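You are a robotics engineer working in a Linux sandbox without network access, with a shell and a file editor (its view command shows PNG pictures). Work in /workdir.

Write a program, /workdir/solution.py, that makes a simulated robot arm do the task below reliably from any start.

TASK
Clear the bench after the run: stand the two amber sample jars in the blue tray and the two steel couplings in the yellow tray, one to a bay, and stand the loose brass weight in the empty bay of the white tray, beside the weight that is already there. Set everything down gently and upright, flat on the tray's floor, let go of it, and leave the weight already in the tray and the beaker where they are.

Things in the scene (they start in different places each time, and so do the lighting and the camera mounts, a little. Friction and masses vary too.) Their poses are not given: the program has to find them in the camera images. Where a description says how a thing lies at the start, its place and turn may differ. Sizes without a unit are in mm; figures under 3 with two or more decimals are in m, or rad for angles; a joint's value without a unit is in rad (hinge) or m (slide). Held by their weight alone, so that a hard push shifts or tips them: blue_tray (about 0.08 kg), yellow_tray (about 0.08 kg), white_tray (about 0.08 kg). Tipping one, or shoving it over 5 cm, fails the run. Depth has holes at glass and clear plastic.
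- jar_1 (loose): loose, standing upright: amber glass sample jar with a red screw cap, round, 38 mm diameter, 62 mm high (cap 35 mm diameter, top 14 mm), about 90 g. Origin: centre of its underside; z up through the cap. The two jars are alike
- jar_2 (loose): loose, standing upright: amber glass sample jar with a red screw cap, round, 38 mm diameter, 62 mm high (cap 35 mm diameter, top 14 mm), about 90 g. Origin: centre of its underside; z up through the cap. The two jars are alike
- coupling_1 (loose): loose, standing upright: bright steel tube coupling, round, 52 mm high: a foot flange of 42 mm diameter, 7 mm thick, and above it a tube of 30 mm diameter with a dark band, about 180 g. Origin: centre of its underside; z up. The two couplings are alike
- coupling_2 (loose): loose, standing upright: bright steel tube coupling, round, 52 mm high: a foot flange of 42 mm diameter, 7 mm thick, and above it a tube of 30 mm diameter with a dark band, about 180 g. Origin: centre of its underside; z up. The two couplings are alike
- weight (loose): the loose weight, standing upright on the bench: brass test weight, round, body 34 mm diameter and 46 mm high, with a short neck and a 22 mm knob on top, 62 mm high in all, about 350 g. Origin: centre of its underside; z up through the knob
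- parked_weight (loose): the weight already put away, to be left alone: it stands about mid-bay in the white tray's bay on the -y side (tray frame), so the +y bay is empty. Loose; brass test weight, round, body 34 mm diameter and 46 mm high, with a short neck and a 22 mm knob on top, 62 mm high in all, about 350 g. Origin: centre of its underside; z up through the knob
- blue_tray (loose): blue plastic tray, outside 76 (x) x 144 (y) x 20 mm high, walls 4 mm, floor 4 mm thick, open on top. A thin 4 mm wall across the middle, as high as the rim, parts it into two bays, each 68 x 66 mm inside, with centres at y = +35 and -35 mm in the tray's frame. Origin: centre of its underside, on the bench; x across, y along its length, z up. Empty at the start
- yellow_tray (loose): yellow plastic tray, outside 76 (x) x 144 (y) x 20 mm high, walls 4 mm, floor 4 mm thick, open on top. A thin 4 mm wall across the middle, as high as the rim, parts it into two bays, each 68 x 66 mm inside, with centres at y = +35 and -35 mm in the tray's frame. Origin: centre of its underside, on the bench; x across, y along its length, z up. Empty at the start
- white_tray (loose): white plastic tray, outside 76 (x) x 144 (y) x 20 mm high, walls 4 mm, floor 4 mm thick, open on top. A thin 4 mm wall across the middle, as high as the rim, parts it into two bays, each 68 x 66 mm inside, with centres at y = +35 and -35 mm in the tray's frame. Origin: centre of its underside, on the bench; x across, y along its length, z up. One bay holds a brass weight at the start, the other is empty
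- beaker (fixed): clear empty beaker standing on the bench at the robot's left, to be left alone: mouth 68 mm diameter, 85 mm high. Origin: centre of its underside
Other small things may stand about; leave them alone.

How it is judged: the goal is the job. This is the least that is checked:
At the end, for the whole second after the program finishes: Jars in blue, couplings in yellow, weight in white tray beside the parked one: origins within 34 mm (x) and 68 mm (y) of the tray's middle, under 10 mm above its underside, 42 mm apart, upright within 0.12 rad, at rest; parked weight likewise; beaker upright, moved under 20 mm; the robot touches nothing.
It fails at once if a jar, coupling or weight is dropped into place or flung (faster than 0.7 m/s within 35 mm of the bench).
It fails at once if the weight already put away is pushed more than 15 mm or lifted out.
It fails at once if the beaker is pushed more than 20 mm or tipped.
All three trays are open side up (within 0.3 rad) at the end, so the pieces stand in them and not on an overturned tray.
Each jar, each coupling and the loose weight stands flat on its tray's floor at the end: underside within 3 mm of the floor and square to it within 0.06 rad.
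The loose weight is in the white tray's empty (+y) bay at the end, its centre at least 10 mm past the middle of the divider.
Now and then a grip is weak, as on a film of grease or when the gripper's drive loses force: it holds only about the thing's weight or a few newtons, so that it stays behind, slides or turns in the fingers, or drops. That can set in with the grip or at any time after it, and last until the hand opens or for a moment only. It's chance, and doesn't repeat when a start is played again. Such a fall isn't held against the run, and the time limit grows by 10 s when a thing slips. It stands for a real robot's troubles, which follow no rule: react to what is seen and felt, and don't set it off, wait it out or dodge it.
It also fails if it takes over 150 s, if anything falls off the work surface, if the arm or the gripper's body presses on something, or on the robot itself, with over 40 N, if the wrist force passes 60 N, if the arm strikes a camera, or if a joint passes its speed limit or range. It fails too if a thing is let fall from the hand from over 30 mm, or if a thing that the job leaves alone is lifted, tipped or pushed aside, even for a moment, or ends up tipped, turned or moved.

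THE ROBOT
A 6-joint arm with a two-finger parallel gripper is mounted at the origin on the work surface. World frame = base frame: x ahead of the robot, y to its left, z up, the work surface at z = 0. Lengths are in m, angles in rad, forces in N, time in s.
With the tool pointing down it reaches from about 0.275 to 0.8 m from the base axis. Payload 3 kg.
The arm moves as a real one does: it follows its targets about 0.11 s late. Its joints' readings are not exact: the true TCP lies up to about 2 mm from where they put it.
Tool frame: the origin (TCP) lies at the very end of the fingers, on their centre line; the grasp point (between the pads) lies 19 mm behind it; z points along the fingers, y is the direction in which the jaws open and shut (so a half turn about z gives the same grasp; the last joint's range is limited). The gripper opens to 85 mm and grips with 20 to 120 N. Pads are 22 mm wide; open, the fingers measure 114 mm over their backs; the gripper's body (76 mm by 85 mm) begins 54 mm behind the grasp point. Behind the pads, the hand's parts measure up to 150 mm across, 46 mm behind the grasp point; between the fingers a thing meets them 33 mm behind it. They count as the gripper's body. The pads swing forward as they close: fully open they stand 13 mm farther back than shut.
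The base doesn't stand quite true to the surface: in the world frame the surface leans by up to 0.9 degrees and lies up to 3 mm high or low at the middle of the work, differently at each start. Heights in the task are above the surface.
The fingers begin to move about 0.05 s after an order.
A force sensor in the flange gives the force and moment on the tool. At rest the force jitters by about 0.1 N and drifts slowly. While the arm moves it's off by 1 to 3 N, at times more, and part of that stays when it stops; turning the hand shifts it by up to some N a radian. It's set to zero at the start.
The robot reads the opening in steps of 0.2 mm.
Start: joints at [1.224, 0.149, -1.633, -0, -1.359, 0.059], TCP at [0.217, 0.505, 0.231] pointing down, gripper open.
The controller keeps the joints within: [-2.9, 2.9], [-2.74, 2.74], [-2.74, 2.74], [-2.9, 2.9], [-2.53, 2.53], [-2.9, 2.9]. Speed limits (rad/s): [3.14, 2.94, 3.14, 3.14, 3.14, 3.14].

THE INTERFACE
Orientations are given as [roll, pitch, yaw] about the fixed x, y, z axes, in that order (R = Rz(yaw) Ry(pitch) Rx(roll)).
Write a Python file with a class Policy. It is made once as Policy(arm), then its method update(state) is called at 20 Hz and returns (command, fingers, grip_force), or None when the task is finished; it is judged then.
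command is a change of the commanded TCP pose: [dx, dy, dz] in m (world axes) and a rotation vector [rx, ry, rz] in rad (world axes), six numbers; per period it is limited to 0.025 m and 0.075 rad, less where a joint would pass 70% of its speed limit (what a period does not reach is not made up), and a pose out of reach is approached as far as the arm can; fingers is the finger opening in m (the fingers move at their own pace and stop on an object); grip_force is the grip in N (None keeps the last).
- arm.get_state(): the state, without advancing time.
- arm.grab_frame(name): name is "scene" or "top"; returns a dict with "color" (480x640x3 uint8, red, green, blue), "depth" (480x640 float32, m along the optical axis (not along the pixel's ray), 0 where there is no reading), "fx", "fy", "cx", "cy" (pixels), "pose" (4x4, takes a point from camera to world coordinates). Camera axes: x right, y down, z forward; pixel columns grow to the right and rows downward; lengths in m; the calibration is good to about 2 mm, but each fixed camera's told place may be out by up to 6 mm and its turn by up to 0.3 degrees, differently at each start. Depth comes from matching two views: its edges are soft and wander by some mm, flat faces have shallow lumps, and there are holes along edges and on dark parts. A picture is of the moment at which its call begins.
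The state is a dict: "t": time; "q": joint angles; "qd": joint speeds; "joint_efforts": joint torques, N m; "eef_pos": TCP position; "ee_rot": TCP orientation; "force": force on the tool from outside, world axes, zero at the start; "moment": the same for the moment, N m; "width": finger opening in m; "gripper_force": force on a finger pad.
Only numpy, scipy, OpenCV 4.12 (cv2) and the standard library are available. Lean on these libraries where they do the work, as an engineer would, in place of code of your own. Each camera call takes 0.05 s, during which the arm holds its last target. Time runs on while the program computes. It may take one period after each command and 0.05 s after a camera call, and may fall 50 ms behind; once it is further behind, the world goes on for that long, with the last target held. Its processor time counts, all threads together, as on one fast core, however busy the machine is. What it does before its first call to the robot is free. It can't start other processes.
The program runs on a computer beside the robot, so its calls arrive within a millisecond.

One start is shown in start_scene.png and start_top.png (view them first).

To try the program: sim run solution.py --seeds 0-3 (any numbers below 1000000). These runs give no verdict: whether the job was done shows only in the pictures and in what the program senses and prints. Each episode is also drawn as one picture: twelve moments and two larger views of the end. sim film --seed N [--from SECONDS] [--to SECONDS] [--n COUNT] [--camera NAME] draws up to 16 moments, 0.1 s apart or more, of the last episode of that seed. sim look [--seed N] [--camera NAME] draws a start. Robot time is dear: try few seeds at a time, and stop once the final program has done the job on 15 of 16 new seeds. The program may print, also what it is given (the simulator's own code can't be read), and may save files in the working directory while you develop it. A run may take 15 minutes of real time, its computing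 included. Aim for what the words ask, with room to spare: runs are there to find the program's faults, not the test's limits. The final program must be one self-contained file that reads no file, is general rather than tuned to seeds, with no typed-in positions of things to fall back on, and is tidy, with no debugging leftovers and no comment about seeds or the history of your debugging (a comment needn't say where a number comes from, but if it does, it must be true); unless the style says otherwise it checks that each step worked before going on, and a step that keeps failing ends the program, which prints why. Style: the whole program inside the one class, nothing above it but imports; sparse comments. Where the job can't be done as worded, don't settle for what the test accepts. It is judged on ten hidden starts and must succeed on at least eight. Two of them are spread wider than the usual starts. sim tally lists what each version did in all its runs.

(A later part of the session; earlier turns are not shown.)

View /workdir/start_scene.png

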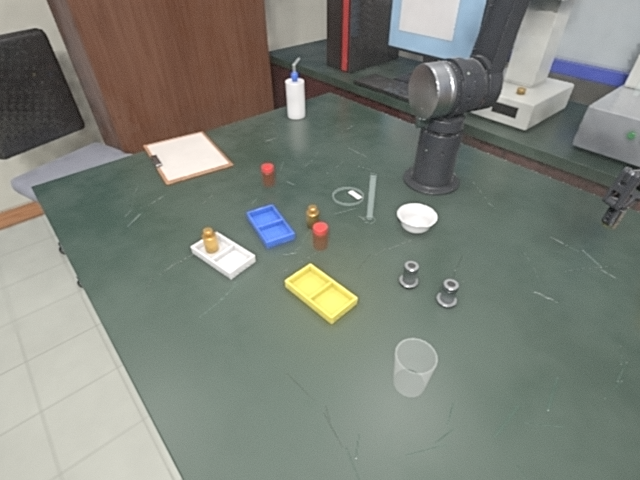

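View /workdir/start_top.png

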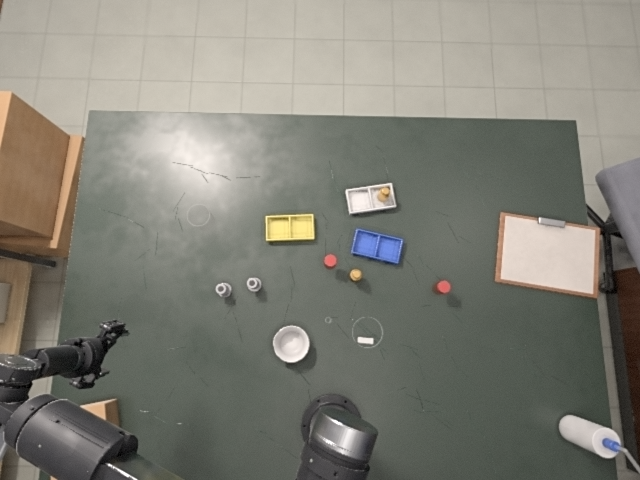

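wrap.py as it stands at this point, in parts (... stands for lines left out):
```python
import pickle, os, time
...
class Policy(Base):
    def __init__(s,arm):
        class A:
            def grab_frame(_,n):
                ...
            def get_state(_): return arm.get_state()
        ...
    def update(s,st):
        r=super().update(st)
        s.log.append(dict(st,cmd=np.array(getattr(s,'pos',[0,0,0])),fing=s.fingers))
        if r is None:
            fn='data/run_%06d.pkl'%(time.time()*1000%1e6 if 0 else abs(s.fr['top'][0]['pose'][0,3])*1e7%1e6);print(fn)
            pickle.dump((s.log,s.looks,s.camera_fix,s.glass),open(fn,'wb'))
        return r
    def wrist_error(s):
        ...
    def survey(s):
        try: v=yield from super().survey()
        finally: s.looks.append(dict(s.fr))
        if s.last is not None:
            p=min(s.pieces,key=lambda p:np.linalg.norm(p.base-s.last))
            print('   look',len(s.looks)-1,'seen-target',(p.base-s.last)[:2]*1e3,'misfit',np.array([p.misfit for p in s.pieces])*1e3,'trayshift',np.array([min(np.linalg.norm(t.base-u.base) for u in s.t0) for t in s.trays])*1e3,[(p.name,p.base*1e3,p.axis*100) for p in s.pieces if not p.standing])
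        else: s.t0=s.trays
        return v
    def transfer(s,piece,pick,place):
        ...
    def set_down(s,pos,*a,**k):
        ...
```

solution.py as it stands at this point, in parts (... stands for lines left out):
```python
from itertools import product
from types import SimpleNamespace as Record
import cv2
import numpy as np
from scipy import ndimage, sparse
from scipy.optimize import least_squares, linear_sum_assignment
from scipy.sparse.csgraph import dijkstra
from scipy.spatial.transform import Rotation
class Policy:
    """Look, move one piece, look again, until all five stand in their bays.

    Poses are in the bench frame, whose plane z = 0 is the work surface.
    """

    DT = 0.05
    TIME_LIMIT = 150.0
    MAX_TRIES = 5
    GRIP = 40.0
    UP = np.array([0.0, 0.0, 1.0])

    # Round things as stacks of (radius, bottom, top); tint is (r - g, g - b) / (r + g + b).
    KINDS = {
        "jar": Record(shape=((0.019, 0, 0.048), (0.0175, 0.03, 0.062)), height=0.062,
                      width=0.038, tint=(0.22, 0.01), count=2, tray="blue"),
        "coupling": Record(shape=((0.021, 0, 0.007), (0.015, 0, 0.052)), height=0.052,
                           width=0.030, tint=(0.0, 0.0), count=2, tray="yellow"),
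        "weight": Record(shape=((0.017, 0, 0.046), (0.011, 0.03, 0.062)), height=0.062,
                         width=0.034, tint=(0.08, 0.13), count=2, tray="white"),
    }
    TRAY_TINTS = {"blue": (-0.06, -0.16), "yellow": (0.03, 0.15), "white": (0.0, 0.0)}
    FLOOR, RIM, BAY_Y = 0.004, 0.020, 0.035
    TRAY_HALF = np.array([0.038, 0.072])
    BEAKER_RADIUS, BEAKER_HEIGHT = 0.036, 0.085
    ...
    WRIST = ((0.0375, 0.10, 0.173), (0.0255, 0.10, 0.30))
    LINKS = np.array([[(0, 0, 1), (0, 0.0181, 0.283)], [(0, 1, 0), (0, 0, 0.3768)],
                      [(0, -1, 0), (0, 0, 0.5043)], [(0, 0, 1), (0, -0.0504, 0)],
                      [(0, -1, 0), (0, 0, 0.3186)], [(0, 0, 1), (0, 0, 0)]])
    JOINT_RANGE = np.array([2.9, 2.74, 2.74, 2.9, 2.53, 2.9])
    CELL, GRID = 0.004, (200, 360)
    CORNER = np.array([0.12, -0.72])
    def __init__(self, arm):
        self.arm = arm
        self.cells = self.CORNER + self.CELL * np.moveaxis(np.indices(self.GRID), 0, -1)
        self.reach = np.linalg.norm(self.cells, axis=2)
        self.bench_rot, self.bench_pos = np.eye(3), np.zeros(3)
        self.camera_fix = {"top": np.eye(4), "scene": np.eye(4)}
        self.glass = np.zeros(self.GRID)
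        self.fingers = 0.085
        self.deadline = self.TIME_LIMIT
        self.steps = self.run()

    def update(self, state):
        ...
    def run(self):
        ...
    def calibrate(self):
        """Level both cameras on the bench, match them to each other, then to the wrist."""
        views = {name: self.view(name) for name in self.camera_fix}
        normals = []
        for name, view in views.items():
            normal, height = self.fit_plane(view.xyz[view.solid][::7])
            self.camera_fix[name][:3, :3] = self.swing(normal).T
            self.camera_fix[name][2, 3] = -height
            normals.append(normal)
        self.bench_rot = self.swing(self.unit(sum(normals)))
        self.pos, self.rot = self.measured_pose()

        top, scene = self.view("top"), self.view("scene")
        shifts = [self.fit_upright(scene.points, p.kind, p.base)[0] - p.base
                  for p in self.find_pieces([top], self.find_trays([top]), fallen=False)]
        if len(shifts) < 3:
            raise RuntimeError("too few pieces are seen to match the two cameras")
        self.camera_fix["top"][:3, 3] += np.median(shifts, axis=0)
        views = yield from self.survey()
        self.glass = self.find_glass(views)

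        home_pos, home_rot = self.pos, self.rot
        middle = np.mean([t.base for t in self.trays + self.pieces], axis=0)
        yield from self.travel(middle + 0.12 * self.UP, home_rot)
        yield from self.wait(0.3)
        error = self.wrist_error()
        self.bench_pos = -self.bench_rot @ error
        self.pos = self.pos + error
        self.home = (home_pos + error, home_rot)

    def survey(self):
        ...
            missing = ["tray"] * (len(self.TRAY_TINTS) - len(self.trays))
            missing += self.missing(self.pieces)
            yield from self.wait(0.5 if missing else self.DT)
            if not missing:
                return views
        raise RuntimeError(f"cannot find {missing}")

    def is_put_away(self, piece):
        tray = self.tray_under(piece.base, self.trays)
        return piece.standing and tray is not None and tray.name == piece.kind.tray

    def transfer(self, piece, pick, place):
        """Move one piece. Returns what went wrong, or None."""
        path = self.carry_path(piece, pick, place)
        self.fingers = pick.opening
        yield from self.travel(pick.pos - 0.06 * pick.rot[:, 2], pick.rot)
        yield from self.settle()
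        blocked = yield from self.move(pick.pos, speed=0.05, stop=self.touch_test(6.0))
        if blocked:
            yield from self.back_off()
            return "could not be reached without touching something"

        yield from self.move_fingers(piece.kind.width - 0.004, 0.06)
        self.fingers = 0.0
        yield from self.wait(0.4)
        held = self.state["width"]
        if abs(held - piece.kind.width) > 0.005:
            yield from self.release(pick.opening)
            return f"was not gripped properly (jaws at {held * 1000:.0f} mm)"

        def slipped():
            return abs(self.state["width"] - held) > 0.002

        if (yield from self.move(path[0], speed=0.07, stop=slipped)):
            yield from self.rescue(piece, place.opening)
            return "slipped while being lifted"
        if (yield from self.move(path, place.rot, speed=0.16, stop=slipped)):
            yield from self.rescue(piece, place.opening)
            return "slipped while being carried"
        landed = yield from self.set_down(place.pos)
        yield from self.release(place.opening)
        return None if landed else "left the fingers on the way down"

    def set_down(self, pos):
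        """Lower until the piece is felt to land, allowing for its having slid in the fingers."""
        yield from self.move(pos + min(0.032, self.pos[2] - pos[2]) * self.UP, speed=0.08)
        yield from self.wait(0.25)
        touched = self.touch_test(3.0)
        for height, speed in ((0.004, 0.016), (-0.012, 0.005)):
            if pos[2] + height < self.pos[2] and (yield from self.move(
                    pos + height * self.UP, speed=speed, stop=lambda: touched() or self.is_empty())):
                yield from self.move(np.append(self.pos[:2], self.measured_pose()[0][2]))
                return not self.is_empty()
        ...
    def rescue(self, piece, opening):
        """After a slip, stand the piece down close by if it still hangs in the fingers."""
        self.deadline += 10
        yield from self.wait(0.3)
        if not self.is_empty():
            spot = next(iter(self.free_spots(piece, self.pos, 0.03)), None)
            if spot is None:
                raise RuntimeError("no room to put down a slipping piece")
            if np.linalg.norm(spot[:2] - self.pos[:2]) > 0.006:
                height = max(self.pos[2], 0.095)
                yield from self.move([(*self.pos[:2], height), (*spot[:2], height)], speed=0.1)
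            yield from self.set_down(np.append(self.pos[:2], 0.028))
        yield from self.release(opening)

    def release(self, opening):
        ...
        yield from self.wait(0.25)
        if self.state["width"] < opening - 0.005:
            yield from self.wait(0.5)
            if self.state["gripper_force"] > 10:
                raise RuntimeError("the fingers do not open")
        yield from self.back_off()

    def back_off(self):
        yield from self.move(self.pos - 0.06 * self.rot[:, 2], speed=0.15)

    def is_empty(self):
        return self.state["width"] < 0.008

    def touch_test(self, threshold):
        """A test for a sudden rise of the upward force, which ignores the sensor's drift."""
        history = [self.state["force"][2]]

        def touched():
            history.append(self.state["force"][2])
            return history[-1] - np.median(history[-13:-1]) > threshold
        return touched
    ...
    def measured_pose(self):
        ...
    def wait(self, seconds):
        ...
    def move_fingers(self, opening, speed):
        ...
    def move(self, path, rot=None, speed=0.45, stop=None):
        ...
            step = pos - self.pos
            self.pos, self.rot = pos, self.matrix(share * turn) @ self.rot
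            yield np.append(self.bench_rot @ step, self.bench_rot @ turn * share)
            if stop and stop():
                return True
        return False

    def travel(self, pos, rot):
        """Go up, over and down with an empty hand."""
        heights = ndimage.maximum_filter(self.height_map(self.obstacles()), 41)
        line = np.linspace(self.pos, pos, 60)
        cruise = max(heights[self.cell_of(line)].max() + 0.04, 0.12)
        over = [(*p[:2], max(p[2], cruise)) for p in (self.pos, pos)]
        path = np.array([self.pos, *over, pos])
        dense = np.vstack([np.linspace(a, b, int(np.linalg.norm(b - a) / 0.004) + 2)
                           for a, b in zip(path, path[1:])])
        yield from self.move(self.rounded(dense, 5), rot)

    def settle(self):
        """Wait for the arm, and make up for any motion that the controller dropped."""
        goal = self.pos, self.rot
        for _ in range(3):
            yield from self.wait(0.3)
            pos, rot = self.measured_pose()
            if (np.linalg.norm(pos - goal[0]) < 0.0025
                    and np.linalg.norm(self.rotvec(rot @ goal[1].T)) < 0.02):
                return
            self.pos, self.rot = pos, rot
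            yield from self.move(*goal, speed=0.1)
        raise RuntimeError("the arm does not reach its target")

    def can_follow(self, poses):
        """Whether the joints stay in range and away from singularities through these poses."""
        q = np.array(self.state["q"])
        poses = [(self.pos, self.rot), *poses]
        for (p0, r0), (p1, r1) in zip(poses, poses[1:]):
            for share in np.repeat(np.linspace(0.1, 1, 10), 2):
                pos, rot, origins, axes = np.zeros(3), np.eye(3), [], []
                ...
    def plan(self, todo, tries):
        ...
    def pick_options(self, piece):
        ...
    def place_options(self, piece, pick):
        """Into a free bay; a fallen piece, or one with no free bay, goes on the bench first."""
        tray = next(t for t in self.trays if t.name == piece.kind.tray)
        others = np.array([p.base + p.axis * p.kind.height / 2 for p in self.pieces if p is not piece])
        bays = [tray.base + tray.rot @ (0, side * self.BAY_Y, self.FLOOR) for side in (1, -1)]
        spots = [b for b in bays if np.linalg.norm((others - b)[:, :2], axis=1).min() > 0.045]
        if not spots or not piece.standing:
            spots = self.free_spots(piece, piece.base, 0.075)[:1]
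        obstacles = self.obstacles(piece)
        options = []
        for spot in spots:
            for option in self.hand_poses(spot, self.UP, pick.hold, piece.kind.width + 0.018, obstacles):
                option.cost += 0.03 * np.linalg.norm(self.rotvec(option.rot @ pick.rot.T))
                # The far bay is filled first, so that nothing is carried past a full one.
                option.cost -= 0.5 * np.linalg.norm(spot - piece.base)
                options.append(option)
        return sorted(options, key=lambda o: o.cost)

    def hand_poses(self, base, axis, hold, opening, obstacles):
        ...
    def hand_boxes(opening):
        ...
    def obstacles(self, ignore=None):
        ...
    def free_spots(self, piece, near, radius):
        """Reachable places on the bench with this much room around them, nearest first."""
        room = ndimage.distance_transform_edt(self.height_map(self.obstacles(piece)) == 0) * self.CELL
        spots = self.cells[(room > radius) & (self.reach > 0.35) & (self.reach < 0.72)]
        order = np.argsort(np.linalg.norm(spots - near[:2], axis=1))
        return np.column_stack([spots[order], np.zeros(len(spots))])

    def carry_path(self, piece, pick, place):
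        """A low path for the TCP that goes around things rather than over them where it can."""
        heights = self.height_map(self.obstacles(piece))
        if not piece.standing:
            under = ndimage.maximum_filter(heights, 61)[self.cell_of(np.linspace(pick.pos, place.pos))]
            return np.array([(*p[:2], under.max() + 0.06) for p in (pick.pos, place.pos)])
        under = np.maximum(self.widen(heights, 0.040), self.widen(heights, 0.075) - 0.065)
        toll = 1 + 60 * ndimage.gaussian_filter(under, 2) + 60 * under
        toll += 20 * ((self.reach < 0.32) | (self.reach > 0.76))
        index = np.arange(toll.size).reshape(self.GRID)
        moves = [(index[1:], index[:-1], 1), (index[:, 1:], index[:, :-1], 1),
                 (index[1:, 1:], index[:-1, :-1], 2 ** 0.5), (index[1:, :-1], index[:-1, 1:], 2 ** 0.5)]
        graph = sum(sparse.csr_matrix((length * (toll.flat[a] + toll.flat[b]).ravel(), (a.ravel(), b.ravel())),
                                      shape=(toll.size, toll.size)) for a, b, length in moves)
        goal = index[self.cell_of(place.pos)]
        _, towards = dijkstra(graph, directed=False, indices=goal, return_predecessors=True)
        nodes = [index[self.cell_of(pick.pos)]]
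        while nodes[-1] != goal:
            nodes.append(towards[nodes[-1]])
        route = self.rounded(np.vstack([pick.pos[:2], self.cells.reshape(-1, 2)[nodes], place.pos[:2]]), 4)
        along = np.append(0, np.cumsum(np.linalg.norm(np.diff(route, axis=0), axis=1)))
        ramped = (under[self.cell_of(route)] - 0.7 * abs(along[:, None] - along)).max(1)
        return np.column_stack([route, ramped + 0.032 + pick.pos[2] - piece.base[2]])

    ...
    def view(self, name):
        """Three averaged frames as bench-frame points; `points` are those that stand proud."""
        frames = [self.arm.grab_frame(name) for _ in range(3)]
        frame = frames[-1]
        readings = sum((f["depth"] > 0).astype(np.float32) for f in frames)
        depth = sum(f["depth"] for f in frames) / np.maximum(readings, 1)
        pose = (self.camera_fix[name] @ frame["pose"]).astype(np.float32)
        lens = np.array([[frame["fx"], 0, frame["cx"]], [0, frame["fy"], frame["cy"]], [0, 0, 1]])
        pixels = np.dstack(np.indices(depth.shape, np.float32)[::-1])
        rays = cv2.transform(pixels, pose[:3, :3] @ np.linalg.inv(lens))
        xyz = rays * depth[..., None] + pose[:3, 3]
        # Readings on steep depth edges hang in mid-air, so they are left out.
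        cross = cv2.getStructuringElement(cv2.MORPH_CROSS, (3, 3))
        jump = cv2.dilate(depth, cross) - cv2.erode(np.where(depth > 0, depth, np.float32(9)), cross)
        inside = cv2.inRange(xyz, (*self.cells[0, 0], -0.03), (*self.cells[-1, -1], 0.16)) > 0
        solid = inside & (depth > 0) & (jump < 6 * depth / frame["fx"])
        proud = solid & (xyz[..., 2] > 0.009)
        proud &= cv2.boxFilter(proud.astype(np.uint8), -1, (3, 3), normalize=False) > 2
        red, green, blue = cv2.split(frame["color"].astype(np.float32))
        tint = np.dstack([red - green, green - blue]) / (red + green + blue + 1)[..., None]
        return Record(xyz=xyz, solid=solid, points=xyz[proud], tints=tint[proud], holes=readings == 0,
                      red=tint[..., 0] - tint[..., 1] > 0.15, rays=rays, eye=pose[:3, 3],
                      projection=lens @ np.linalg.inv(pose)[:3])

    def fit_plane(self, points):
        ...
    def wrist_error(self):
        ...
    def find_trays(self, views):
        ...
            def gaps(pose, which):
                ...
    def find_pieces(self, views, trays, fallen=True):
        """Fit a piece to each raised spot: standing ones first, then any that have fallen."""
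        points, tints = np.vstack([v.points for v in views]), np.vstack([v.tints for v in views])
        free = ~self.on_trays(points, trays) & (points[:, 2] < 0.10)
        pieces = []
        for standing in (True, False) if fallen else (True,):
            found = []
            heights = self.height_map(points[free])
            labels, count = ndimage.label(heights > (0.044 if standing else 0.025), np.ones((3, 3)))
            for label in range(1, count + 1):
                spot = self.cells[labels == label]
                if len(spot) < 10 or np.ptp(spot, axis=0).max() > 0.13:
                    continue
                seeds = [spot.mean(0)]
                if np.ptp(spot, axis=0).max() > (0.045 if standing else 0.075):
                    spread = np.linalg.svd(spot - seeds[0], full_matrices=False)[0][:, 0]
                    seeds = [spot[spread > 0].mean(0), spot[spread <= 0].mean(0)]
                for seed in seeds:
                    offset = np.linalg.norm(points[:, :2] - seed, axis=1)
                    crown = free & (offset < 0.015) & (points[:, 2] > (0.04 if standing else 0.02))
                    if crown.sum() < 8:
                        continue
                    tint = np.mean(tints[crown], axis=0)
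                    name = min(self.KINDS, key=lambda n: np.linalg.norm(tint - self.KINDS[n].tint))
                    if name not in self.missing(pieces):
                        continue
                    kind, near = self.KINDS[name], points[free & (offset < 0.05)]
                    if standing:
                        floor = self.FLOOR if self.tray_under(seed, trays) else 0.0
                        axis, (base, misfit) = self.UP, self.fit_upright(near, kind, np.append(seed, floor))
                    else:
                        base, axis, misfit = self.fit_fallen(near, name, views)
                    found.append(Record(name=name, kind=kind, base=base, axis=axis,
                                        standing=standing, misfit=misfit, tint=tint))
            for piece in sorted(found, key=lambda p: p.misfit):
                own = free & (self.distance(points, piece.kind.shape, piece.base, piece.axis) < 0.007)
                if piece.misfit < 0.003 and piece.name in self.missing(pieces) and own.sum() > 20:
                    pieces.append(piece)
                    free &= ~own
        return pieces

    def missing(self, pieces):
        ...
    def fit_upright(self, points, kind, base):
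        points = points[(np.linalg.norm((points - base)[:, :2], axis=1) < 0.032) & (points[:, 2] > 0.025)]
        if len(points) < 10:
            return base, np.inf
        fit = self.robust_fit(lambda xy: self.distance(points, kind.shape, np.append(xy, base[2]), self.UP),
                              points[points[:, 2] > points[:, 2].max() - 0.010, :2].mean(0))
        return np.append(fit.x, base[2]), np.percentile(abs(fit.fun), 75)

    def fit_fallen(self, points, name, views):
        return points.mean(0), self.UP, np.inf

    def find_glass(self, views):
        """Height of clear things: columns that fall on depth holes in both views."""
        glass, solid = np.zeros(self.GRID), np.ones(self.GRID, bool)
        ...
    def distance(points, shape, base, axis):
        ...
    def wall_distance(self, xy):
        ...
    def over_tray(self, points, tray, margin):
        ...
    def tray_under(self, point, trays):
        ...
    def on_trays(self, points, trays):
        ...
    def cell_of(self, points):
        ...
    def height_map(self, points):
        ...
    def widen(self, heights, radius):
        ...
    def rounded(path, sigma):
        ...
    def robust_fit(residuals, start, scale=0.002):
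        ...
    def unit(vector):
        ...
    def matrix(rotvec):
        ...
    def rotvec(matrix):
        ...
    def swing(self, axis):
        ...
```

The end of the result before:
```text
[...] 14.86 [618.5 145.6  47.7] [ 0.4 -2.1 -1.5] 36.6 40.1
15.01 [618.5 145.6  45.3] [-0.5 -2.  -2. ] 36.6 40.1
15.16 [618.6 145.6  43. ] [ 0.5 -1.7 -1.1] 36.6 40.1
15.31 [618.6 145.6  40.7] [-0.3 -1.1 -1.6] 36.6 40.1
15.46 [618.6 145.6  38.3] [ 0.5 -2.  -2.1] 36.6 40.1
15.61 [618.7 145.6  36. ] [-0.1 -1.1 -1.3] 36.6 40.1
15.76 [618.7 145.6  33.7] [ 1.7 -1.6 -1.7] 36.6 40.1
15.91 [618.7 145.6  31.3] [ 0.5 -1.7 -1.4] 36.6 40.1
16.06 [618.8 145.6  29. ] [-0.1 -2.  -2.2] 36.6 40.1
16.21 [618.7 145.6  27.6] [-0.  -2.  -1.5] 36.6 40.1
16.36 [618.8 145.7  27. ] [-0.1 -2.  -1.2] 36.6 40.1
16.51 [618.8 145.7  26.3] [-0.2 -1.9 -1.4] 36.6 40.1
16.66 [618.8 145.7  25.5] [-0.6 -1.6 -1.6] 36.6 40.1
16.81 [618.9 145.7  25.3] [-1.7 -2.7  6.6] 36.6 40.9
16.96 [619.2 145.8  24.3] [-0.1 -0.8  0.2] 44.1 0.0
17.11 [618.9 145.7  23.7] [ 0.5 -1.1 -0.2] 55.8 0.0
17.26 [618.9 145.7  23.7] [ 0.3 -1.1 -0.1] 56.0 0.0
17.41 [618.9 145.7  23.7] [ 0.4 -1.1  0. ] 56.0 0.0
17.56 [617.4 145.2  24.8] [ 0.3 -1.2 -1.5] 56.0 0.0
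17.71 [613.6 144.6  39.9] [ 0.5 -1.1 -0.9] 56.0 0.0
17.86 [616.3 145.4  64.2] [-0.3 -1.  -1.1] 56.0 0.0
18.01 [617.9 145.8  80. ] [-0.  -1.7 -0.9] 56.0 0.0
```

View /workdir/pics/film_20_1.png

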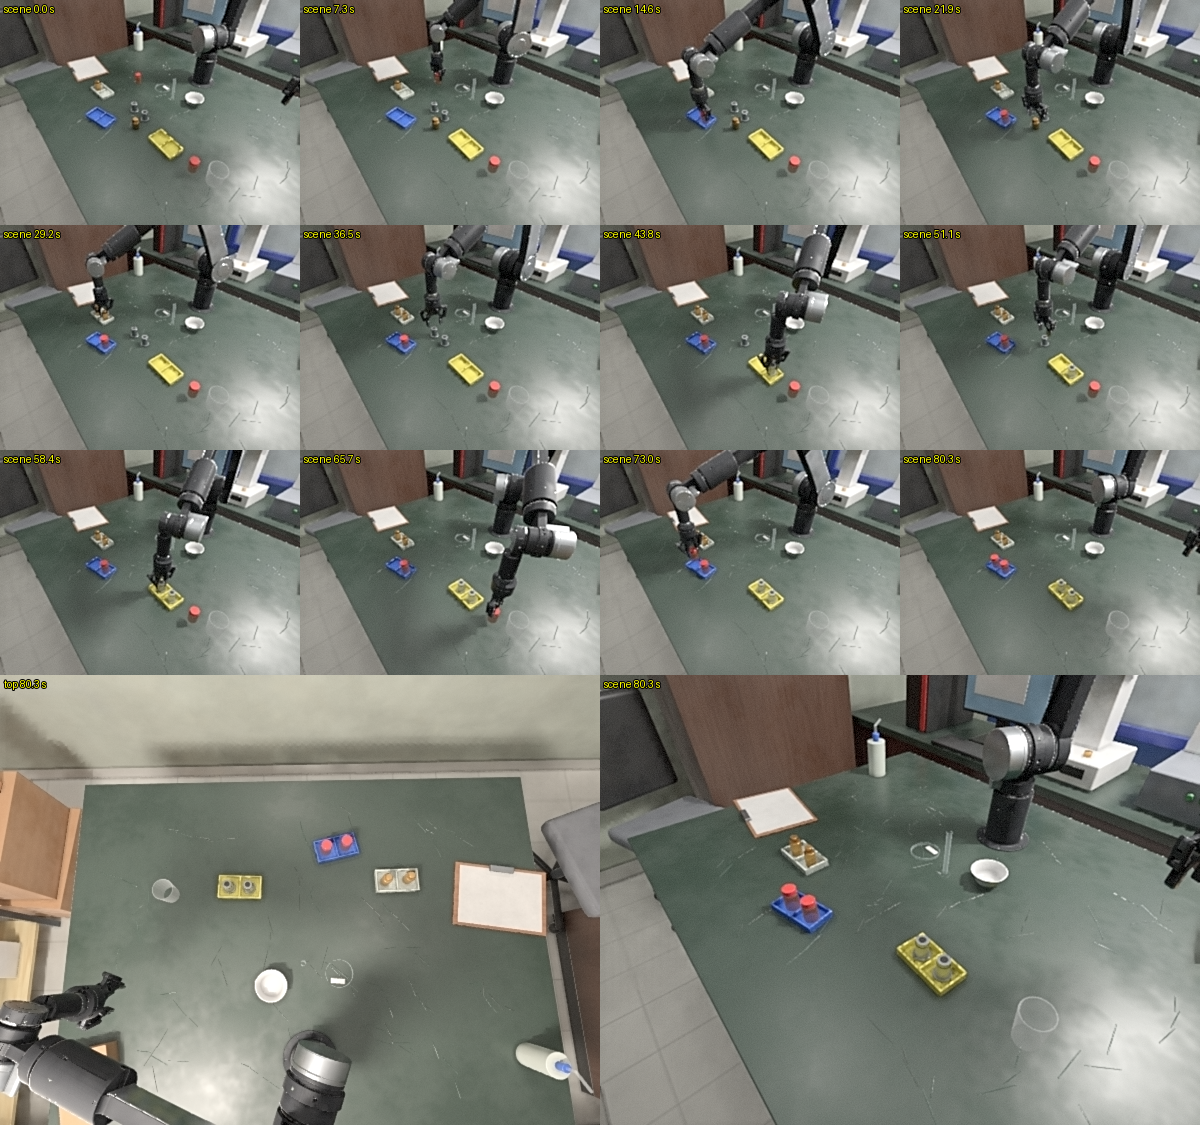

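```bash
cd /workdir; rm data/run*; cat > ed.py <<'E'
class Ed:
    def __init__(s,f='solution.py'): s.f=f;s.s=open(f).read()
    def rep(s,a,b):
        assert s.s.count(a)==1,(s.s.count(a),a)
        s.s=s.s.replace(a,b)
    def fn(s,name,b):
        import re
        i=s.s.index('    def %s('%name);m=re.compile(r'\n\n    (def |@|# ----)').search(s.s,i)
        s.s=s.s[:i]+b.strip('\n')+s.s[m.start():]
    def save(s): open(s.f,'w').write(s.s)
E
python3 - <<'E'
from ed import Ed
e=Ed()
e.fn('settle','''
    def settle(self):
        """Let the arm creep onto its target, and make up for motion that the controller dropped."""
        goal_pos, goal_rot = self.pos, self.rot
        for _ in range(3):
            for tolerance in (0, 0, 0.002, 0.002, 0.002, 0.002, 0.003, 0.003, 0.004, 0.004):
                yield from self.wait(0.1)
                pos, rot = self.measured_pose()
                if (np.linalg.norm(pos - goal_pos) < tolerance
                        and np.linalg.norm(self.rotvec(rot @ goal_rot.T)) < 0.02):
                    return
            self.pos, self.rot = pos, rot
            yield from self.move(goal_pos, goal_rot, speed=0.1)
        raise RuntimeError("the arm does not reach its target")
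''')
e.fn('fit_fallen','''
    def fit_any_way(self, points, name, floor, views):
        """Fit a piece in any attitude to its depth points and to its outline in both views."""
        kind, seed = self.KINDS[name], points.mean(0)
        points = points[::len(points) // 200 + 1]
        lines, signs = [], []
        for view in views:
            u, v, w = view.projection @ np.append(seed, 1)
            size = 0.07 * view.focal / w
            window = tuple(slice(max(int(c / w - size), 0), int(c / w + size)) for c in (v, u))
            holes = view.holes[window]
            bare = ~holes & (view.xyz[window][..., 2] < floor + 0.006)
            edges = [(bare & ndimage.binary_dilation(~bare), -1)]
            if name == "jar":
                labels = ndimage.label(holes | view.red[window])[0]
                through = view.rays[window] / np.linalg.norm(view.rays[window], axis=2, keepdims=True)
                on_cap = np.linalg.norm(np.cross(through, seed - view.eye), axis=2) < 0.018
                body = holes & np.isin(labels, labels[on_cap])
                edges.append((body & ~ndimage.binary_erosion(body), 1))
            for mask, sign in edges:
                lines.append(view.eye + view.rays[window][mask][:, None] * (w + np.arange(-0.05, 0.051, 0.006))[:, None])
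                signs.append(np.full(mask.sum(), sign))
        lines, signs = np.vstack(lines), np.concatenate(signs)

        def pose(x):
            axis = np.array([np.sin(x[4]) * np.cos(x[3]), np.sin(x[4]) * np.sin(x[3]), np.cos(x[4])])
            return x[:3] / 30 - axis * kind.height / 2, axis

        def residuals(x):
            base, axis = pose(x)
            outline = np.maximum(signs * self.distance(lines, kind.shape, base, axis).min(1), 0)
            lowest = min(base[2] + z * axis[2] - radius * np.hypot(*axis[:2])
                         for radius, *ends in kind.shape for z in ends)
            return np.concatenate([self.distance(points, kind.shape, base, axis), outline,
                                   np.full(10, lowest - floor)])

        starts = []
        for heading, tilt in [(0, 0.2), (0, 2.9), *product(np.arange(6) * np.pi / 3, [1.4])]:
            start = np.array([0, 0, 0, heading, tilt])
            middle = np.append(seed[:2], floor + 0.02)
            start[:3] = 30 * (middle - (name == "jar") * 0.024 * pose(start)[1] * [1, 1, 0])
            starts.append(start)
        best = min((self.robust_fit(residuals, start, 0.003) for start in starts), key=lambda fit: fit.cost)
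        return *pose(best.x), np.percentile(abs(best.fun[:len(points)]), 60)
''')
e.rep("""                    if standing:
                        floor = self.FLOOR if self.tray_under(seed, trays) else 0.0
""","""                    floor = self.FLOOR if self.tray_under(seed, trays) else 0.0
                    if standing:
""")
e.rep("""self.fit_fallen(near, name, views)
""","""self.fit_any_way(near, name, floor, views)
                        if axis[2] > 0.98 and abs(base[2] - floor) < 0.004:
                            axis, base = self.UP, self.fit_upright(near, kind, np.append(seed, floor))[0]
""")
e.rep("standing=standing, misfit=misfit, tint=tint","standing=axis is self.UP, misfit=misfit")
e.rep("piece.misfit < 0.003 and","piece.misfit < 0.0028 and")
e.rep("len(spot) < 10","len(spot) < 6")
e.rep("eye=pose[:3, 3],\n                      projection","eye=pose[:3, 3],\n                      focal=frame[\"fx\"], projection")
e.rep("""        yield from self.wait(0.3)
        error =""","""        yield from self.settle()
        error =""")
e.rep("""        self.fingers = 0.0
        yield from self.wait(0.4)
""","""        self.fingers = 0.0
        yield from self.wait(0.3)
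        grip_error = self.measured_pose()[0][2] - pick.pos[2]
""")
e.rep("self.set_down(place.pos)","self.set_down(place.pos + grip_error * self.UP)")
e.save()
e=Ed('wrap.py')
e.rep("s.looks.append(dict(s.fr))","s.looks.append({n:[dict(v[-1],depth=sum(f['depth'] for f in v)/np.maximum(1,sum((f['depth']>0).astype(np.float32) for f in v)))] for n,v in s.fr.items()})")
e.rep("s.log,s.looks,","s.log,s.looks[-14:],")
e.save()
E
cat > tip.py <<'E'

Logged=Policy
class Policy(Logged):
    def run(s):
        yield from s.calibrate()
        for p in [p for p in s.pieces if not s.is_put_away(p)]:
            k=s.pick_options(p)[0];s.fingers=k.opening
            yield from s.travel(k.pos+.06*s.UP,k.rot);yield from s.settle()
            yield from s.move(k.pos,speed=.08);s.fingers=0;yield from s.wait(.6)
            yield from s.move(k.pos+.022*s.UP,speed=.08)
            sg=min((1,-1),key=lambda g:(k.rot@s.matrix((0,g,0)))[0,2]) 
            yield from s.move(k.pos+.012*s.UP,k.rot@s.matrix((0,sg*1.0,0)));yield from s.wait(.3)
            s.fingers=.07;yield from s.wait(.6)
            yield from s.move(k.pos+.12*s.UP,speed=.2);yield from s.move(s.pos,k.rot)
        yield from s.travel(*s.home)
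        for i in range(3):
            try: yield from s.survey()
            except RuntimeError as e: print(e)
            for p in s.pieces: print(p.name,p.standing,p.base*1e3,p.axis*100,round(p.misfit*1e3,1))
            print(s.state['t'])
            yield from s.wait(1)
E
cat solution.py wrap.py tip.py > dev_tip.py; sim run dev_tip.py --seeds 2-3
cat solution.py wrap.py > dev.py;  sim run dev.py --seeds 4-7
```

```text
seed 2: ran (57.28 s, 7.88 s of it while the program computed)
  peaks (forces smoothed over 0.04 s; joint_speed as a share of its limit): {'wrist_N': 19.65, 'joint_speed': 0.49}
  printed:
    wrist [-2.8  5.7  2.8] bench z mid -0.4931710413390457
    weight True [548.3 283.8   4. ] [  0.   0. 100.] 1.6
    jar False [396.9 324.5  20.2] [99.9 -1.3 -3.9] 1.0
    coupling False [459.8  75.7  20.8] [ 93.3  33.2 -13.8] 1.1
    jar False [521.5 153.9  18.1] [99.9 -4.7  0. ] 1.2
    coupling False [ 458.7 -175.2   20.4] [ 77.4 -62.  -13.2] 1.3
    weight False [426.3 -58.   16.1] [ 74.2 -67.   -2.1] 1.5
    47.2417
    weight True [548.  283.8   4. ] [  0.   0. 100.] 1.5
    jar False [397.2 324.6  20.4] [99.9 -2.  -4.2] 0.9
    jar False [521.3 153.8  18.1] [99.9 -4.2  0. ] 1.3
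    coupling False [459.8  75.2  20.4] [ 92.9  34.3 -13.7] 1.3
    weight False [427.2 -58.5  15.3] [ 72.8 -68.5  -1.6] 1.4
    coupling False [ 459.9 -175.5   20. ] [ 76.2 -63.4 -13.2] 1.5
    51.0583
    weight True [548.  283.8   4. ] [  0.   0. 100.] 1.5
    jar False [520.9 154.1  18.4] [99.9 -4.8  0. ] 1.1
    jar False [397.4 323.5  19.6] [99.9  2.3 -2.8] 1.2
    coupling False [459.8  75.5  20.7] [ 92.5  35.2 -14. ] 1.3
    coupling False [ 459.3 -174.8   19.6] [ 76.  -63.6 -13.2] 1.3
    weight False [426.6 -58.   15.9] [ 74.  -67.3  -0. ] 1.4
    54.975
    data/run_744715.pkl
seed 3: stopped at 8.24 s: the arm or the gripper's body pressed on something with over 40 N (gripper body on beaker_c5) (8.24 s, 0.32 s of it while the program computed)
  peaks (forces smoothed over 0.04 s; joint_speed as a share of its limit): {'wrist_N': 41.23, 'joint_speed': 0.42}
  printed:
    wrist [ 1.8  4.3 10.4] bench z mid -2.5703730866111782
seed 2 drawn, picture: /workdir/pics/film_22_2.png
seed 3 drawn, picture: /workdir/pics/film_22_3.png
2 run
seed 4: ran (77.74 s, 1.44 s of it while the program computed)
  peaks (forces smoothed over 0.04 s; joint_speed as a share of its limit): {'wrist_N': 20.92, 'joint_speed': 0.44}
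  printed:
    wrist [-2.4  1.3 -8.3] bench z mid 2.8376296764712965
    3.2 coupling [463.2  30.6   0. ] -> [600.3 -38.9  26. ] (0.0, 0.036, 0.014) cost 0.00
       down dz 0.2 F 7.6 w 29.2
       look 1 seen-target [2.8 1.2] misfit [1.4 1.5 1.6 1.7 1.8 2.1] trayshift [0.4 0.1 0.5] []
    16.6 jar [ 372.8 -264.4    0. ] -> [ 586.8 -172.9   26. ] (0.0, 0.036, 0.014) cost 0.00
       down dz 0.4 F 7.4 w 36.5
       look 2 seen-target [ 0.8 -0.1] misfit [1.5 1.5 1.6 2.1 2.2 2.2] trayshift [0.7 0.3 0.2] []
    31.5 weight [ 472.  -171.8    0. ] -> [611.2 211.1  26. ] (0.0, 0.036, 0.014) cost 0.00
       down dz 0.2 F 6.1 w 32.5
       look 3 seen-target [-1.4  1.6] misfit [1.3 1.5 1.5 1.7 1.9 1.9] trayshift [0.6 0.2 0.4] []
    47.1 jar [442.5 219.5   0. ] -> [ 571.9 -241.4   26. ] (0.0, 0.036, 0.014) cost 0.01
       down dz 0.4 F 6.9 w 36.5
       look 4 seen-target [0.5 3.1] misfit [1.3 1.4 1.5 1.6 1.7 1.9] trayshift [0.6 0.4 0.1] []
    62.7 coupling [386.5 164.9   0. ] -> [612.1  30.3  26. ] (0.0, 0.036, 0.014) cost 0.00
       down dz 0.4 F 6.8 w 29.2
       look 5 seen-target [0.3 1.8] misfit [1.4 1.5 1.5 1.6 1.9 1.9] trayshift [0.5 0.2 0.2] []
    Done at 76.4 s: every piece stands in its bay.
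    data/run_776849.pkl
seed 5: ran (81.15 s, 1.55 s of it while the program computed)
  peaks (forces smoothed over 0.04 s; joint_speed as a share of its limit): {'wrist_N': 21.23, 'joint_speed': 0.4}
  printed:
    wrist [ 2.8  1.  -0.7] bench z mid 0.023643523859989912
    3.1 coupling [470.6  94.3   0. ] -> [ 569.2 -171.7   26. ] (0.0, 0.036, 0.014) cost 0.00
       down dz -0.1 F 7.4 w 29.0
       look 1 seen-target [0.1 1. ] misfit [1.2 1.2 1.7 1.8 1.8 1.9] trayshift [0.1 0.7 0.2] []
    17.8 coupling [459.6 254.4   0. ] -> [ 585.9 -104.5   26. ] (0.0, 0.036, 0.014) cost 0.01
       down dz -0.4 F 4.8 w 29.4
       look 2 seen-target [1.5 1.6] misfit [1.3 1.5 1.5 1.7 1.8 2.1] trayshift [0.1 0.5 0.2] []
    34.2 jar [426.3 367.    0. ] -> [674.9 172.9  26. ] (0.0, 0.036, 0.014) cost 0.01
       down dz 0.1 F 5.4 w 36.3
       look 3 seen-target [0.6 1.1] misfit [1.4 1.4 1.5 1.6 1.8 1.9] trayshift [0.1 0.3 0.4] []
    48.4 jar [ 412.3 -150.1    0. ] -> [682.6 242.5  26. ] (0.0, 0.036, 0.014) cost 0.02
       down dz 0.5 F 5.3 w 36.3
       look 4 seen-target [-1.3  0.9] misfit [1.1 1.3 1.5 1.6 1.7 1.9] trayshift [0.2 0.7 0.2] []
    64.4 weight [ 486.7 -126.6    0. ] -> [571.   82.7  26. ] (0.0, 0.036, 0.014) cost 0.01
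       down dz 0.3 F 7.4 w 32.4
       look 5 seen-target [-0.2 -1.1] misfit [1.2 1.2 1.5 1.6 1.6 1.7] trayshift [0.1 0.4 0.7] []
    Done at 79.8 s: every piece stands in its bay.
    data/run_764472.pkl
seed 6: ran (80.63 s, 1.48 s of it while the program computed)
  peaks (forces smoothed over 0.04 s; joint_speed as a share of its limit): {'wrist_N': 18.85, 'joint_speed': 0.42}
  printed:
    wrist [ 3.6  3.2 -7.4] bench z mid 2.817076968855478
    3.1 coupling [472.4  44.2   0. ] -> [ 569.4 -260.4   26. ] (0.0, 0.036, 0.014) cost 0.00
       down dz -0.8 F 6.7 w 29.2
       look 1 seen-target [-0.3 -2.1] misfit [1.3 1.4 1.4 1.5 1.8 2.1] trayshift [0.  0.  0.1] []
    19.0 jar [379.3 301.    0. ] -> [574.3 262.9  26. ] (0.0, 0.036, 0.014) cost 0.00
       down dz -0.4 F 6.5 w 36.5
       look 2 seen-target [ 1.  -0.5] misfit [1.1 1.1 1.3 1.4 1.8 2.2] trayshift [0.1 0.1 0.2] []
    32.1 coupling [470.3 218.7   0. ] -> [ 574.7 -190.7   26. ] (0.0, 0.036, 0.014) cost 0.00
       down dz -1.0 F 6.2 w 29.2
       look 3 seen-target [1.  0.1] misfit [1.1 1.4 1.7 1.8 1.9 2.3] trayshift [0.2 0.1 0.2] []
    47.5 jar [ 417.  -201.2    0. ] -> [579.  332.7  26. ] (0.0, 0.036, 0.014) cost 0.04
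       down dz 0.8 F 6.0 w 36.3
       look 4 seen-target [-1.5 -1.6] misfit [1.2 1.2 1.4 1.9 2.  2. ] trayshift [0.2 0.4 0.2] []
    63.8 weight [ 468.  -162.5    0. ] -> [647.4  90.4  26. ] (0.0, 0.036, 0.014) cost 0.00
       down dz 0.3 F 5.5 w 32.4
       look 5 seen-target [-0.6 -1.6] misfit [1.2 1.3 1.4 1.5 1.6 1.8] trayshift [0.3 0.2 0.2] []
    Done at 79.3 s: every piece stands in its bay.
    data/run_158630.pkl
seed 7: ran (78.72 s, 1.42 s of it while the program computed)
  peaks (forces smoothed over 0.04 s; joint_speed as a share of its limit): {'wrist_N': 23.93, 'joint_speed': 0.46}
  printed:
    wrist [-5.8  2.8  2.6] bench z mid 1.0389147721931635
    3.2 coupling [410.6 162.4   0. ] -> [579.6  98.6  26. ] (0.0, 0.036, 0.014) cost 0.00
       down dz -0.1 F 8.2 w 29.2
       look 1 seen-target [0.6 0.6] misfit [1.  1.2 1.5 1.6 1.9 2.1] trayshift [0.4 0.3 0.3] []
    16.7 coupling [413.3 299.6   0. ] -> [568.7 167.7  26. ] (0.0, 0.036, 0.014) cost 0.00
       down dz -0.0 F 6.5 w 29.2
       look 2 seen-target [0.4 0.6] misfit [1.1 1.3 1.7 1.8 1.9 2.4] trayshift [0.  0.4 0.4] []
    31.1 jar [473.4  32.2   0. ] -> [548.6 358.8  26. ] (0.0, 0.036, 0.014) cost 0.00
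       down dz -0.1 F 6.1 w 36.5
       look 3 seen-target [-0.8  1.8] misfit [1.1 1.1 1.4 1.5 1.9 2. ] trayshift [0.2 0.4 0.3] []
    45.7 jar [ 417.7 -352.9    0. ] -> [538.6 289.6  26. ] (0.0, 0.036, 0.014) cost 0.01
       down dz -0.1 F 6.8 w 36.6
       look 4 seen-target [1.6 2.9] misfit [1.1 1.3 1.4 1.4 1.6 2.2] trayshift [0.3 0.3 0.4] []
    63.1 weight [ 402.8 -226.2    0. ] -> [ 542.1 -170.4   26. ] (0.0, 0.036, 0.014) cost 0.00
       down dz 0.0 F 7.4 w 32.5
       look 5 seen-target [0.8 3. ] misfit [1.  1.2 1.5 1.5 1.6 2.1] trayshift [0.4 0.8 0.3] []
    Done at 77.4 s: every piece stands in its bay.
    data/run_547841.pkl
seed 4 drawn, picture: /workdir/pics/film_26_4.png
seed 5 drawn, picture: /workdir/pics/film_26_5.png
seed 6 drawn, picture: /workdir/pics/film_26_6.png
seed 7 drawn, picture: /workdir/pics/film_26_7.png
4 run
```

```bash
cd /workdir; python3 - <<'E'
from ed import Ed
e=Ed()
e.fn('is_put_away','''
    def is_put_away(self, piece):
        if piece.name == "weight" and np.linalg.norm(piece.base - self.parked) < 0.02:
            return True
        tray = self.tray_under(piece.base, self.trays)
        return piece.standing and tray is not None and tray.name == piece.kind.tray
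''')
e.rep("""        self.glass = self.find_glass(views)
""","""        self.glass = self.find_glass(views)
        self.parked = next((p.base for p in self.pieces
                            if p.name == "weight" and self.tray_under(p.base, self.trays)), None)
        if self.parked is None:
            raise RuntimeError("cannot find the weight that is already put away")
""")
e.fn('transfer','''
    def transfer(self, piece, pick, place):
        """Move one piece. Returns what went wrong, or None."""
        path = self.carry_path(piece, pick, place)
        room = ndimage.distance_transform_edt(self.height_map(self.obstacles(piece)) == 0) * self.CELL
        self.fingers = pick.opening
        yield from self.travel(self.standoff(pick.pos, pick.rot), pick.rot)
        yield from self.settle()
        touched = self.touch_test(6.0)
        for short, speed in ((0.006, 0.06), (0.0, 0.02)):
            if (yield from self.move(pick.pos - short * pick.rot[:, 2], speed=speed, stop=touched)):
                yield from self.back_off()
                return "could not be reached without touching something"

        yield from self.move_fingers(piece.kind.width - 0.004, 0.06)
        self.fingers = 0.0
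        yield from self.wait(0.3)
        grip_error = self.measured_pose()[0][2] - pick.pos[2]
        held, force = self.state["width"], self.state["gripper_force"]
        if abs(held - piece.kind.width) > 0.006 or force < self.GRIP / 3:
            yield from self.release(pick.opening)
            return f"was not gripped properly ({held * 1000:.0f} mm, {force:.0f} N)"

        def slipping():
            return abs(self.state["width"] - held) > 0.002 or self.state["gripper_force"] < self.GRIP / 3

        if ((yield from self.move(path[0], speed=0.07, stop=slipping))
                or (yield from self.move(path, place.rot, speed=0.16, stop=slipping))):
            self.deadline += self.SLIP_ALLOWANCE
            yield from self.rescue(path, room[self.cell_of(path)] > 0.055, pick, place)
            return "slipped in the fingers"
        yield from self.set_down(place.pos[2] + grip_error)
        lost = self.is_empty()
        self.deadline += self.SLIP_ALLOWANCE * lost
        yield from self.release(place.opening)
        return "left the fingers on the way down" if lost else None
''')
e.fn('set_down','''
    def set_down(self, level):
        """Lower the TCP to about this level, until the piece is felt to land.

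        A piece that has slid lands early; such a touch counts once it is felt twice at one height.
        """
        x, y, z = self.pos
        if self.state["width"] > 0.026:
            yield from self.move((x, y, min(z, level + 0.034)), speed=0.06, stop=self.is_empty)
        legs, previous = [], np.inf
        while not self.is_empty():
            yield from self.wait(0.25)
            touched = self.touch_test(3.0)
            for z, speed in legs + [(level + 0.004, 0.016), (level - 0.007, 0.005)]:
                if z < self.pos[2] and (yield from self.move(
                        (x, y, z), speed=speed, stop=lambda: touched() or self.is_empty())):
                    break
            else:
                return
            felt = self.measured_pose()[0][2]
            yield from self.move((x, y, felt))
            if felt < level + 0.003 or previous - felt < 0.0015:
                return
            legs, previous = [(felt - 0.003, 0.005)], felt
''')
e.fn('rescue','''
    def rescue(self, path, clear, pick, place):
        """If a slipping piece is still held, stand it at the nearest clear point of its path."""
        yield from self.wait(0.25)
        if not self.is_empty():
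            here, last = np.linalg.norm((path - self.pos)[:, :2], axis=1).argmin(), len(path) - 1
            end = min([0, last, *np.flatnonzero(clear)], key=lambda i: abs(i - here))
            if np.linalg.norm((path[end] - self.pos)[:2]) > 0.003:
                way = path[np.linspace(here, end, abs(end - here) + 1).round().astype(int)]
                yield from self.move(way + 0.012 * self.UP, {0: pick.rot, last: place.rot}.get(end),
                                     speed=0.08, stop=self.is_empty)
            yield from self.set_down(place.pos[2] if end == last else min(pick.pos[2], place.pos[2]))
        yield from self.release(place.opening)
''')
e.fn('back_off','''
    def back_off(self):
        yield from self.move(self.standoff(self.pos, self.rot), speed=0.15)

    @staticmethod
    def standoff(pos, rot):
        """The point back along the fingers at which their tips clear the pieces and the beaker."""
        return pos + rot[:, 2] * max(0.095 - pos[2], 0.01) / rot[2, 2]
''')
e.fn('travel','''
    def travel(self, pos, rot):
        """Go up, over and down with an empty hand, keeping away from the robot's base."""
        def line(start, end):
            return np.linspace(start, end, int(np.linalg.norm(end - start) / self.CELL) + 2)

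        over = line(self.pos, pos)
        reach = np.linalg.norm(over[:, :2], axis=1, keepdims=True)
        over[:, :2] *= np.maximum(min(0.36, *reach[0], *reach[-1]) / reach, 1)
        heights = self.widen(self.height_map(self.obstacles()), 0.085)
        over[:, 2] = np.maximum(over[:, 2], max(heights[self.cell_of(over)].max() + 0.04, 0.12))
        path = np.vstack([line(self.pos, over[0]), over, line(over[-1], pos)])
        yield from self.move(self.rounded(path, 5), rot)
''')
e.rep("    MAX_TRIES = 5\n","    SLIP_ALLOWANCE = 10.0\n    MAX_TRIES = 5\n")
e.rep("[route, ramped + 0.032 +","[route, np.maximum(ramped, self.RIM) + 0.032 +")
e.rep("""self.free_spots(piece, piece.base, 0.075)[:1]""","self.free_spots(piece)[:1]")
e.fn('free_spots','''
    def free_spots(self, piece):
        """Roomy places on the bench within easy reach, nearest to the piece first."""
        spots = self.cells[(self.room(piece) > 0.075) & (self.reach > 0.38) & (self.reach < 0.70)]
        order = np.argsort(np.linalg.norm(spots - piece.base[:2], axis=1))
        return np.column_stack([spots[order], np.zeros(len(spots))])

    def room(self, piece):
        return ndimage.distance_transform_edt(self.height_map(self.obstacles(piece)) == 0) * self.CELL
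''')
e.rep("""        room = ndimage.distance_transform_edt(self.height_map(self.obstacles(piece)) == 0) * self.CELL
""","""        clear = self.room(piece)[self.cell_of(path)] > 0.055
""")
e.rep("path, room[self.cell_of(path)] > 0.055, pick","path, clear, pick")
e.rep("pick)[:8]","pick)[:12]")
e.save()
E
cat > tip.py <<'E'

Logged=Policy
class Policy(Logged):
    def calibrate(s):
        yield from super().calibrate()
        rng=np.random.default_rng(int(s.parked[0]*1e3));n=0
        ps=[p for p in s.pieces if not s.is_put_away(p)];rng.shuffle(ps);done=set()
        for p in ps:
            if p.name in done or n==2 or s.room(p)[s.cell_of(p.base)]<.06 or s.widen(s.glass,.2)[s.cell_of(p.base)]>.08 and s.widen(s.glass,.16)[s.cell_of(p.base)]>0: continue
            ks=[k for k in s.pick_options(p)[:25] if s.can_follow([(k.pos,k.rot),(k.pos,k.rot@s.matrix((0,1,0)))])]
            k=ks[rng.integers(len(ks))];s.fingers=k.opening;n+=1;done.add(p.name)
            yield from s.travel(k.pos+.07*s.UP,k.rot);yield from s.settle()
            yield from s.move(k.pos,speed=.1);s.fingers=0;yield from s.wait(.5)
            yield from s.move(k.pos+.022*s.UP,speed=.08)
            yield from s.move(k.pos+.012*s.UP,k.rot@s.matrix((0,.9,0)));yield from s.wait(.2)
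            s.fingers=.07;yield from s.wait(.5)
            yield from s.back_off()
        yield from s.travel(*s.home)
        s.last=np.zeros(3)
        yield from s.survey()
E
cat > slip.py <<'E'

Logged=Policy
class Policy(Logged):
    n=0;k=0;grips=0
    def update(s,st):
        r=super().update(st)
        if r is None: return r
        if s.fingers==0:
            s.n+=1
            if s.n==1: s.grips+=1
            at,dur,gap={1:(40,3,.002),3:(8,400,.003),5:(45,400,.003)}.get(s.grips,(1e9,0,0))
            if s.n==at: s.w=st['width']+gap;print('   inject',st['t'],dur)
            if at<=s.n<at+min(dur,18 if at<10 else 5): return r[0],s.w,20
        else: s.n=0
        return r
E
rm -f data/run*; cat solution.py wrap.py tip.py > dev_tip.py; sim run dev_tip.py --seeds 8-10
cat solution.py wrap.py slip.py > dev_slip.py;  sim run dev_slip.py --seeds 11
```

```text
seed 8: stopped at 33.24 s: the program stopped with an error, or used up its computing time (33.24 s, 2.69 s of it while the program computed)
  peaks (forces smoothed over 0.04 s; joint_speed as a share of its limit): {'wrist_N': 20.45, 'joint_speed': 0.69}
  printed:
    Traceback (most recent call last):
      File "/workdir/dev_tip.py", line 746, in update
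        r=super().update(st)
      File "/workdir/dev_tip.py", line 63, in update
        command = next(self.steps, None)
      File "/workdir/dev_tip.py", line 88, in run
        trouble = yield from self.transfer(piece, pick, place)
                  ^^^^^^^^^^^^^^^^^^^^^^^^^^^^^^^^^^^^^^^^^^^^
      File "/workdir/dev_tip.py", line 765, in transfer
        return (yield from super().transfer(piece,pick,place))
                ^^^^^^^^^^^^^^^^^^^^^^^^^^^^^^^^^^^^^^^^^^^^^
      File "/workdir/dev_tip.py", line 177, in transfer
        yield from self.set_down(place.pos[2] + grip_error)
      File "/workdir/dev_tip.py", line 769, in set_down
        print('   down dz %.1f F %.1f w %.1f'%((s.measured_pose()[0][2]-pos[2])*1e3,f.max()-np.median(f),s.state['width']*1e3));return r
                                                                        ~~~^^^
    IndexError: invalid index to scalar variable.
    wrist [ 3.   0.7 -1.5] bench z mid -0.5528464740639136
       look 1 seen-target [420.5 -54.5] misfit [1.2 1.7 1.7 1.8 1.1 1.1] trayshift [0.2 0.  0.4] [('coupling', array([ 409.9, -375.2,   22.7]), array([-20.2, -96.7, -15.6])), ('jar', array([344.3, 294.4,  17.6]), array([ 25.6, -96.7,  -0. ]))]
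    21.4 coupling [480.3 194.2   0. ] -> [589.9 276.3  26. ] (0.0, 0.036, 0.014) cost 0.00
seed 9: stopped at 35.94 s: the program stopped with an error, or used up its computing time (35.94 s, 2.69 s of it while the program computed)
  peaks (forces smoothed over 0.04 s; joint_speed as a share of its limit): {'wrist_N': 14.69, 'joint_speed': 0.69}
  printed:
    Traceback (most recent call last):
      File "/workdir/dev_tip.py", line 746, in update
        r=super().update(st)
      File "/workdir/dev_tip.py", line 63, in update
        command = next(self.steps, None)
      File "/workdir/dev_tip.py", line 88, in run
        trouble = yield from self.transfer(piece, pick, place)
                  ^^^^^^^^^^^^^^^^^^^^^^^^^^^^^^^^^^^^^^^^^^^^
      File "/workdir/dev_tip.py", line 765, in transfer
        return (yield from super().transfer(piece,pick,place))
                ^^^^^^^^^^^^^^^^^^^^^^^^^^^^^^^^^^^^^^^^^^^^^
      File "/workdir/dev_tip.py", line 177, in transfer
        yield from self.set_down(place.pos[2] + grip_error)
      File "/workdir/dev_tip.py", line 769, in set_down
        print('   down dz %.1f F %.1f w %.1f'%((s.measured_pose()[0][2]-pos[2])*1e3,f.max()-np.median(f),s.state['width']*1e3));return r
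                                                                        ~~~^^^
    IndexError: invalid index to scalar variable.
    wrist [-3.7  5.3 -4.2] bench z mid -0.07452359811919596
       look 1 seen-target [366.6 216.5] misfit [1.4 1.5 1.7 1.7 1.  1.6] trayshift [0.3 0.1 0.5] [('coupling', array([385.7, 305.8,  20.9]), array([-50.7, -85.3, -12.2])), ('weight', array([579.8, -72.9,  16.8]), array([-63.9, -76.9,  -2.8]))]
    22.0 jar [ 467.3 -258.     0. ] -> [612.8 269.   26. ] (0.0, 0.036, 0.014) cost 0.00
seed 10: stopped at 36.41 s: the program stopped with an error, or used up its computing time (36.41 s, 2.86 s of it while the program computed)
  peaks (forces smoothed over 0.04 s; joint_speed as a share of its limit): {'wrist_N': 19.33, 'joint_speed': 0.7}
  printed:
    Traceback (most recent call last):
      File "/workdir/dev_tip.py", line 746, in update
        r=super().update(st)
      File "/workdir/dev_tip.py", line 63, in update
        command = next(self.steps, None)
      File "/workdir/dev_tip.py", line 88, in run
        trouble = yield from self.transfer(piece, pick, place)
                  ^^^^^^^^^^^^^^^^^^^^^^^^^^^^^^^^^^^^^^^^^^^^
      File "/workdir/dev_tip.py", line 765, in transfer
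        return (yield from super().transfer(piece,pick,place))
                ^^^^^^^^^^^^^^^^^^^^^^^^^^^^^^^^^^^^^^^^^^^^^
      File "/workdir/dev_tip.py", line 177, in transfer
        yield from self.set_down(place.pos[2] + grip_error)
      File "/workdir/dev_tip.py", line 769, in set_down
        print('   down dz %.1f F %.1f w %.1f'%((s.measured_pose()[0][2]-pos[2])*1e3,f.max()-np.median(f),s.state['width']*1e3));return r
                                                                        ~~~^^^
    IndexError: invalid index to scalar variable.
    wrist [ 0.3  3.9 -5.3] bench z mid 0.9151990985136288
       look 1 seen-target [407.5 210.8] misfit [1.5 1.7 1.9 2.1 1.2 1.4] trayshift [0.1 0.4 0.4] [('coupling', array([485.5,  -4.3,  21.2]), array([-80.8, -57.2, -14.5])), ('jar', array([ 428.8, -260. ,   21. ]), array([-99.8,   3.2,  -5.5]))]
    21.1 weight [407.5 210.8   0. ] -> [ 596.3 -194.2   26. ] (0.0, 0.036, 0.014) cost 0.00
seed 8 drawn, picture: /workdir/pics/film_29_8.png
seed 9 drawn, picture: /workdir/pics/film_29_9.png
seed 10 drawn, picture: /workdir/pics/film_29_10.png
3 run
seed 11: stopped at 10.22 s: the program stopped with an error, or used up its computing time (10.22 s, 0.57 s of it while the program computed)
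  peaks (forces smoothed over 0.04 s; joint_speed as a share of its limit): {'wrist_N': 13.83, 'joint_speed': 0.29}
  printed:
    Traceback (most recent call last):
      File "/workdir/dev_slip.py", line 775, in update
        r=super().update(st)
      File "/workdir/dev_slip.py", line 746, in update
        r=super().update(st)
      File "/workdir/dev_slip.py", line 63, in update
        command = next(self.steps, None)
      File "/workdir/dev_slip.py", line 88, in run
        trouble = yield from self.transfer(piece, pick, place)
                  ^^^^^^^^^^^^^^^^^^^^^^^^^^^^^^^^^^^^^^^^^^^^
      File "/workdir/dev_slip.py", line 765, in transfer
        return (yield from super().transfer(piece,pick,place))
                ^^^^^^^^^^^^^^^^^^^^^^^^^^^^^^^^^^^^^^^^^^^^^
      File "/workdir/dev_slip.py", line 175, in transfer
        yield from self.rescue(path, clear, pick, place)
      File "/workdir/dev_slip.py", line 217, in rescue
        yield from self.set_down(place.pos[2] if end == last else min(pick.pos[2], place.pos[2]))
      File "/workdir/dev_slip.py", line 769, in set_down
        print('   down dz %.1f F %.1f w %.1f'%((s.measured_pose()[0][2]-pos[2])*1e3,f.max()-np.median(f),s.state['width']*1e3));return r
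                                                                        ~~~^^^
    IndexError: invalid index to scalar variable.
    wrist [-0.8 -1.2  3.6] bench z mid -2.2156511667093985
    3.3 jar [ 471.7 -309.8    0. ] -> [ 558.2 -118.6   26. ] (0.0, 0.036, 0.014) cost 0.00
       inject 9.775 3
seed 11 drawn, picture: /workdir/pics/film_30_11.png
1 run
```

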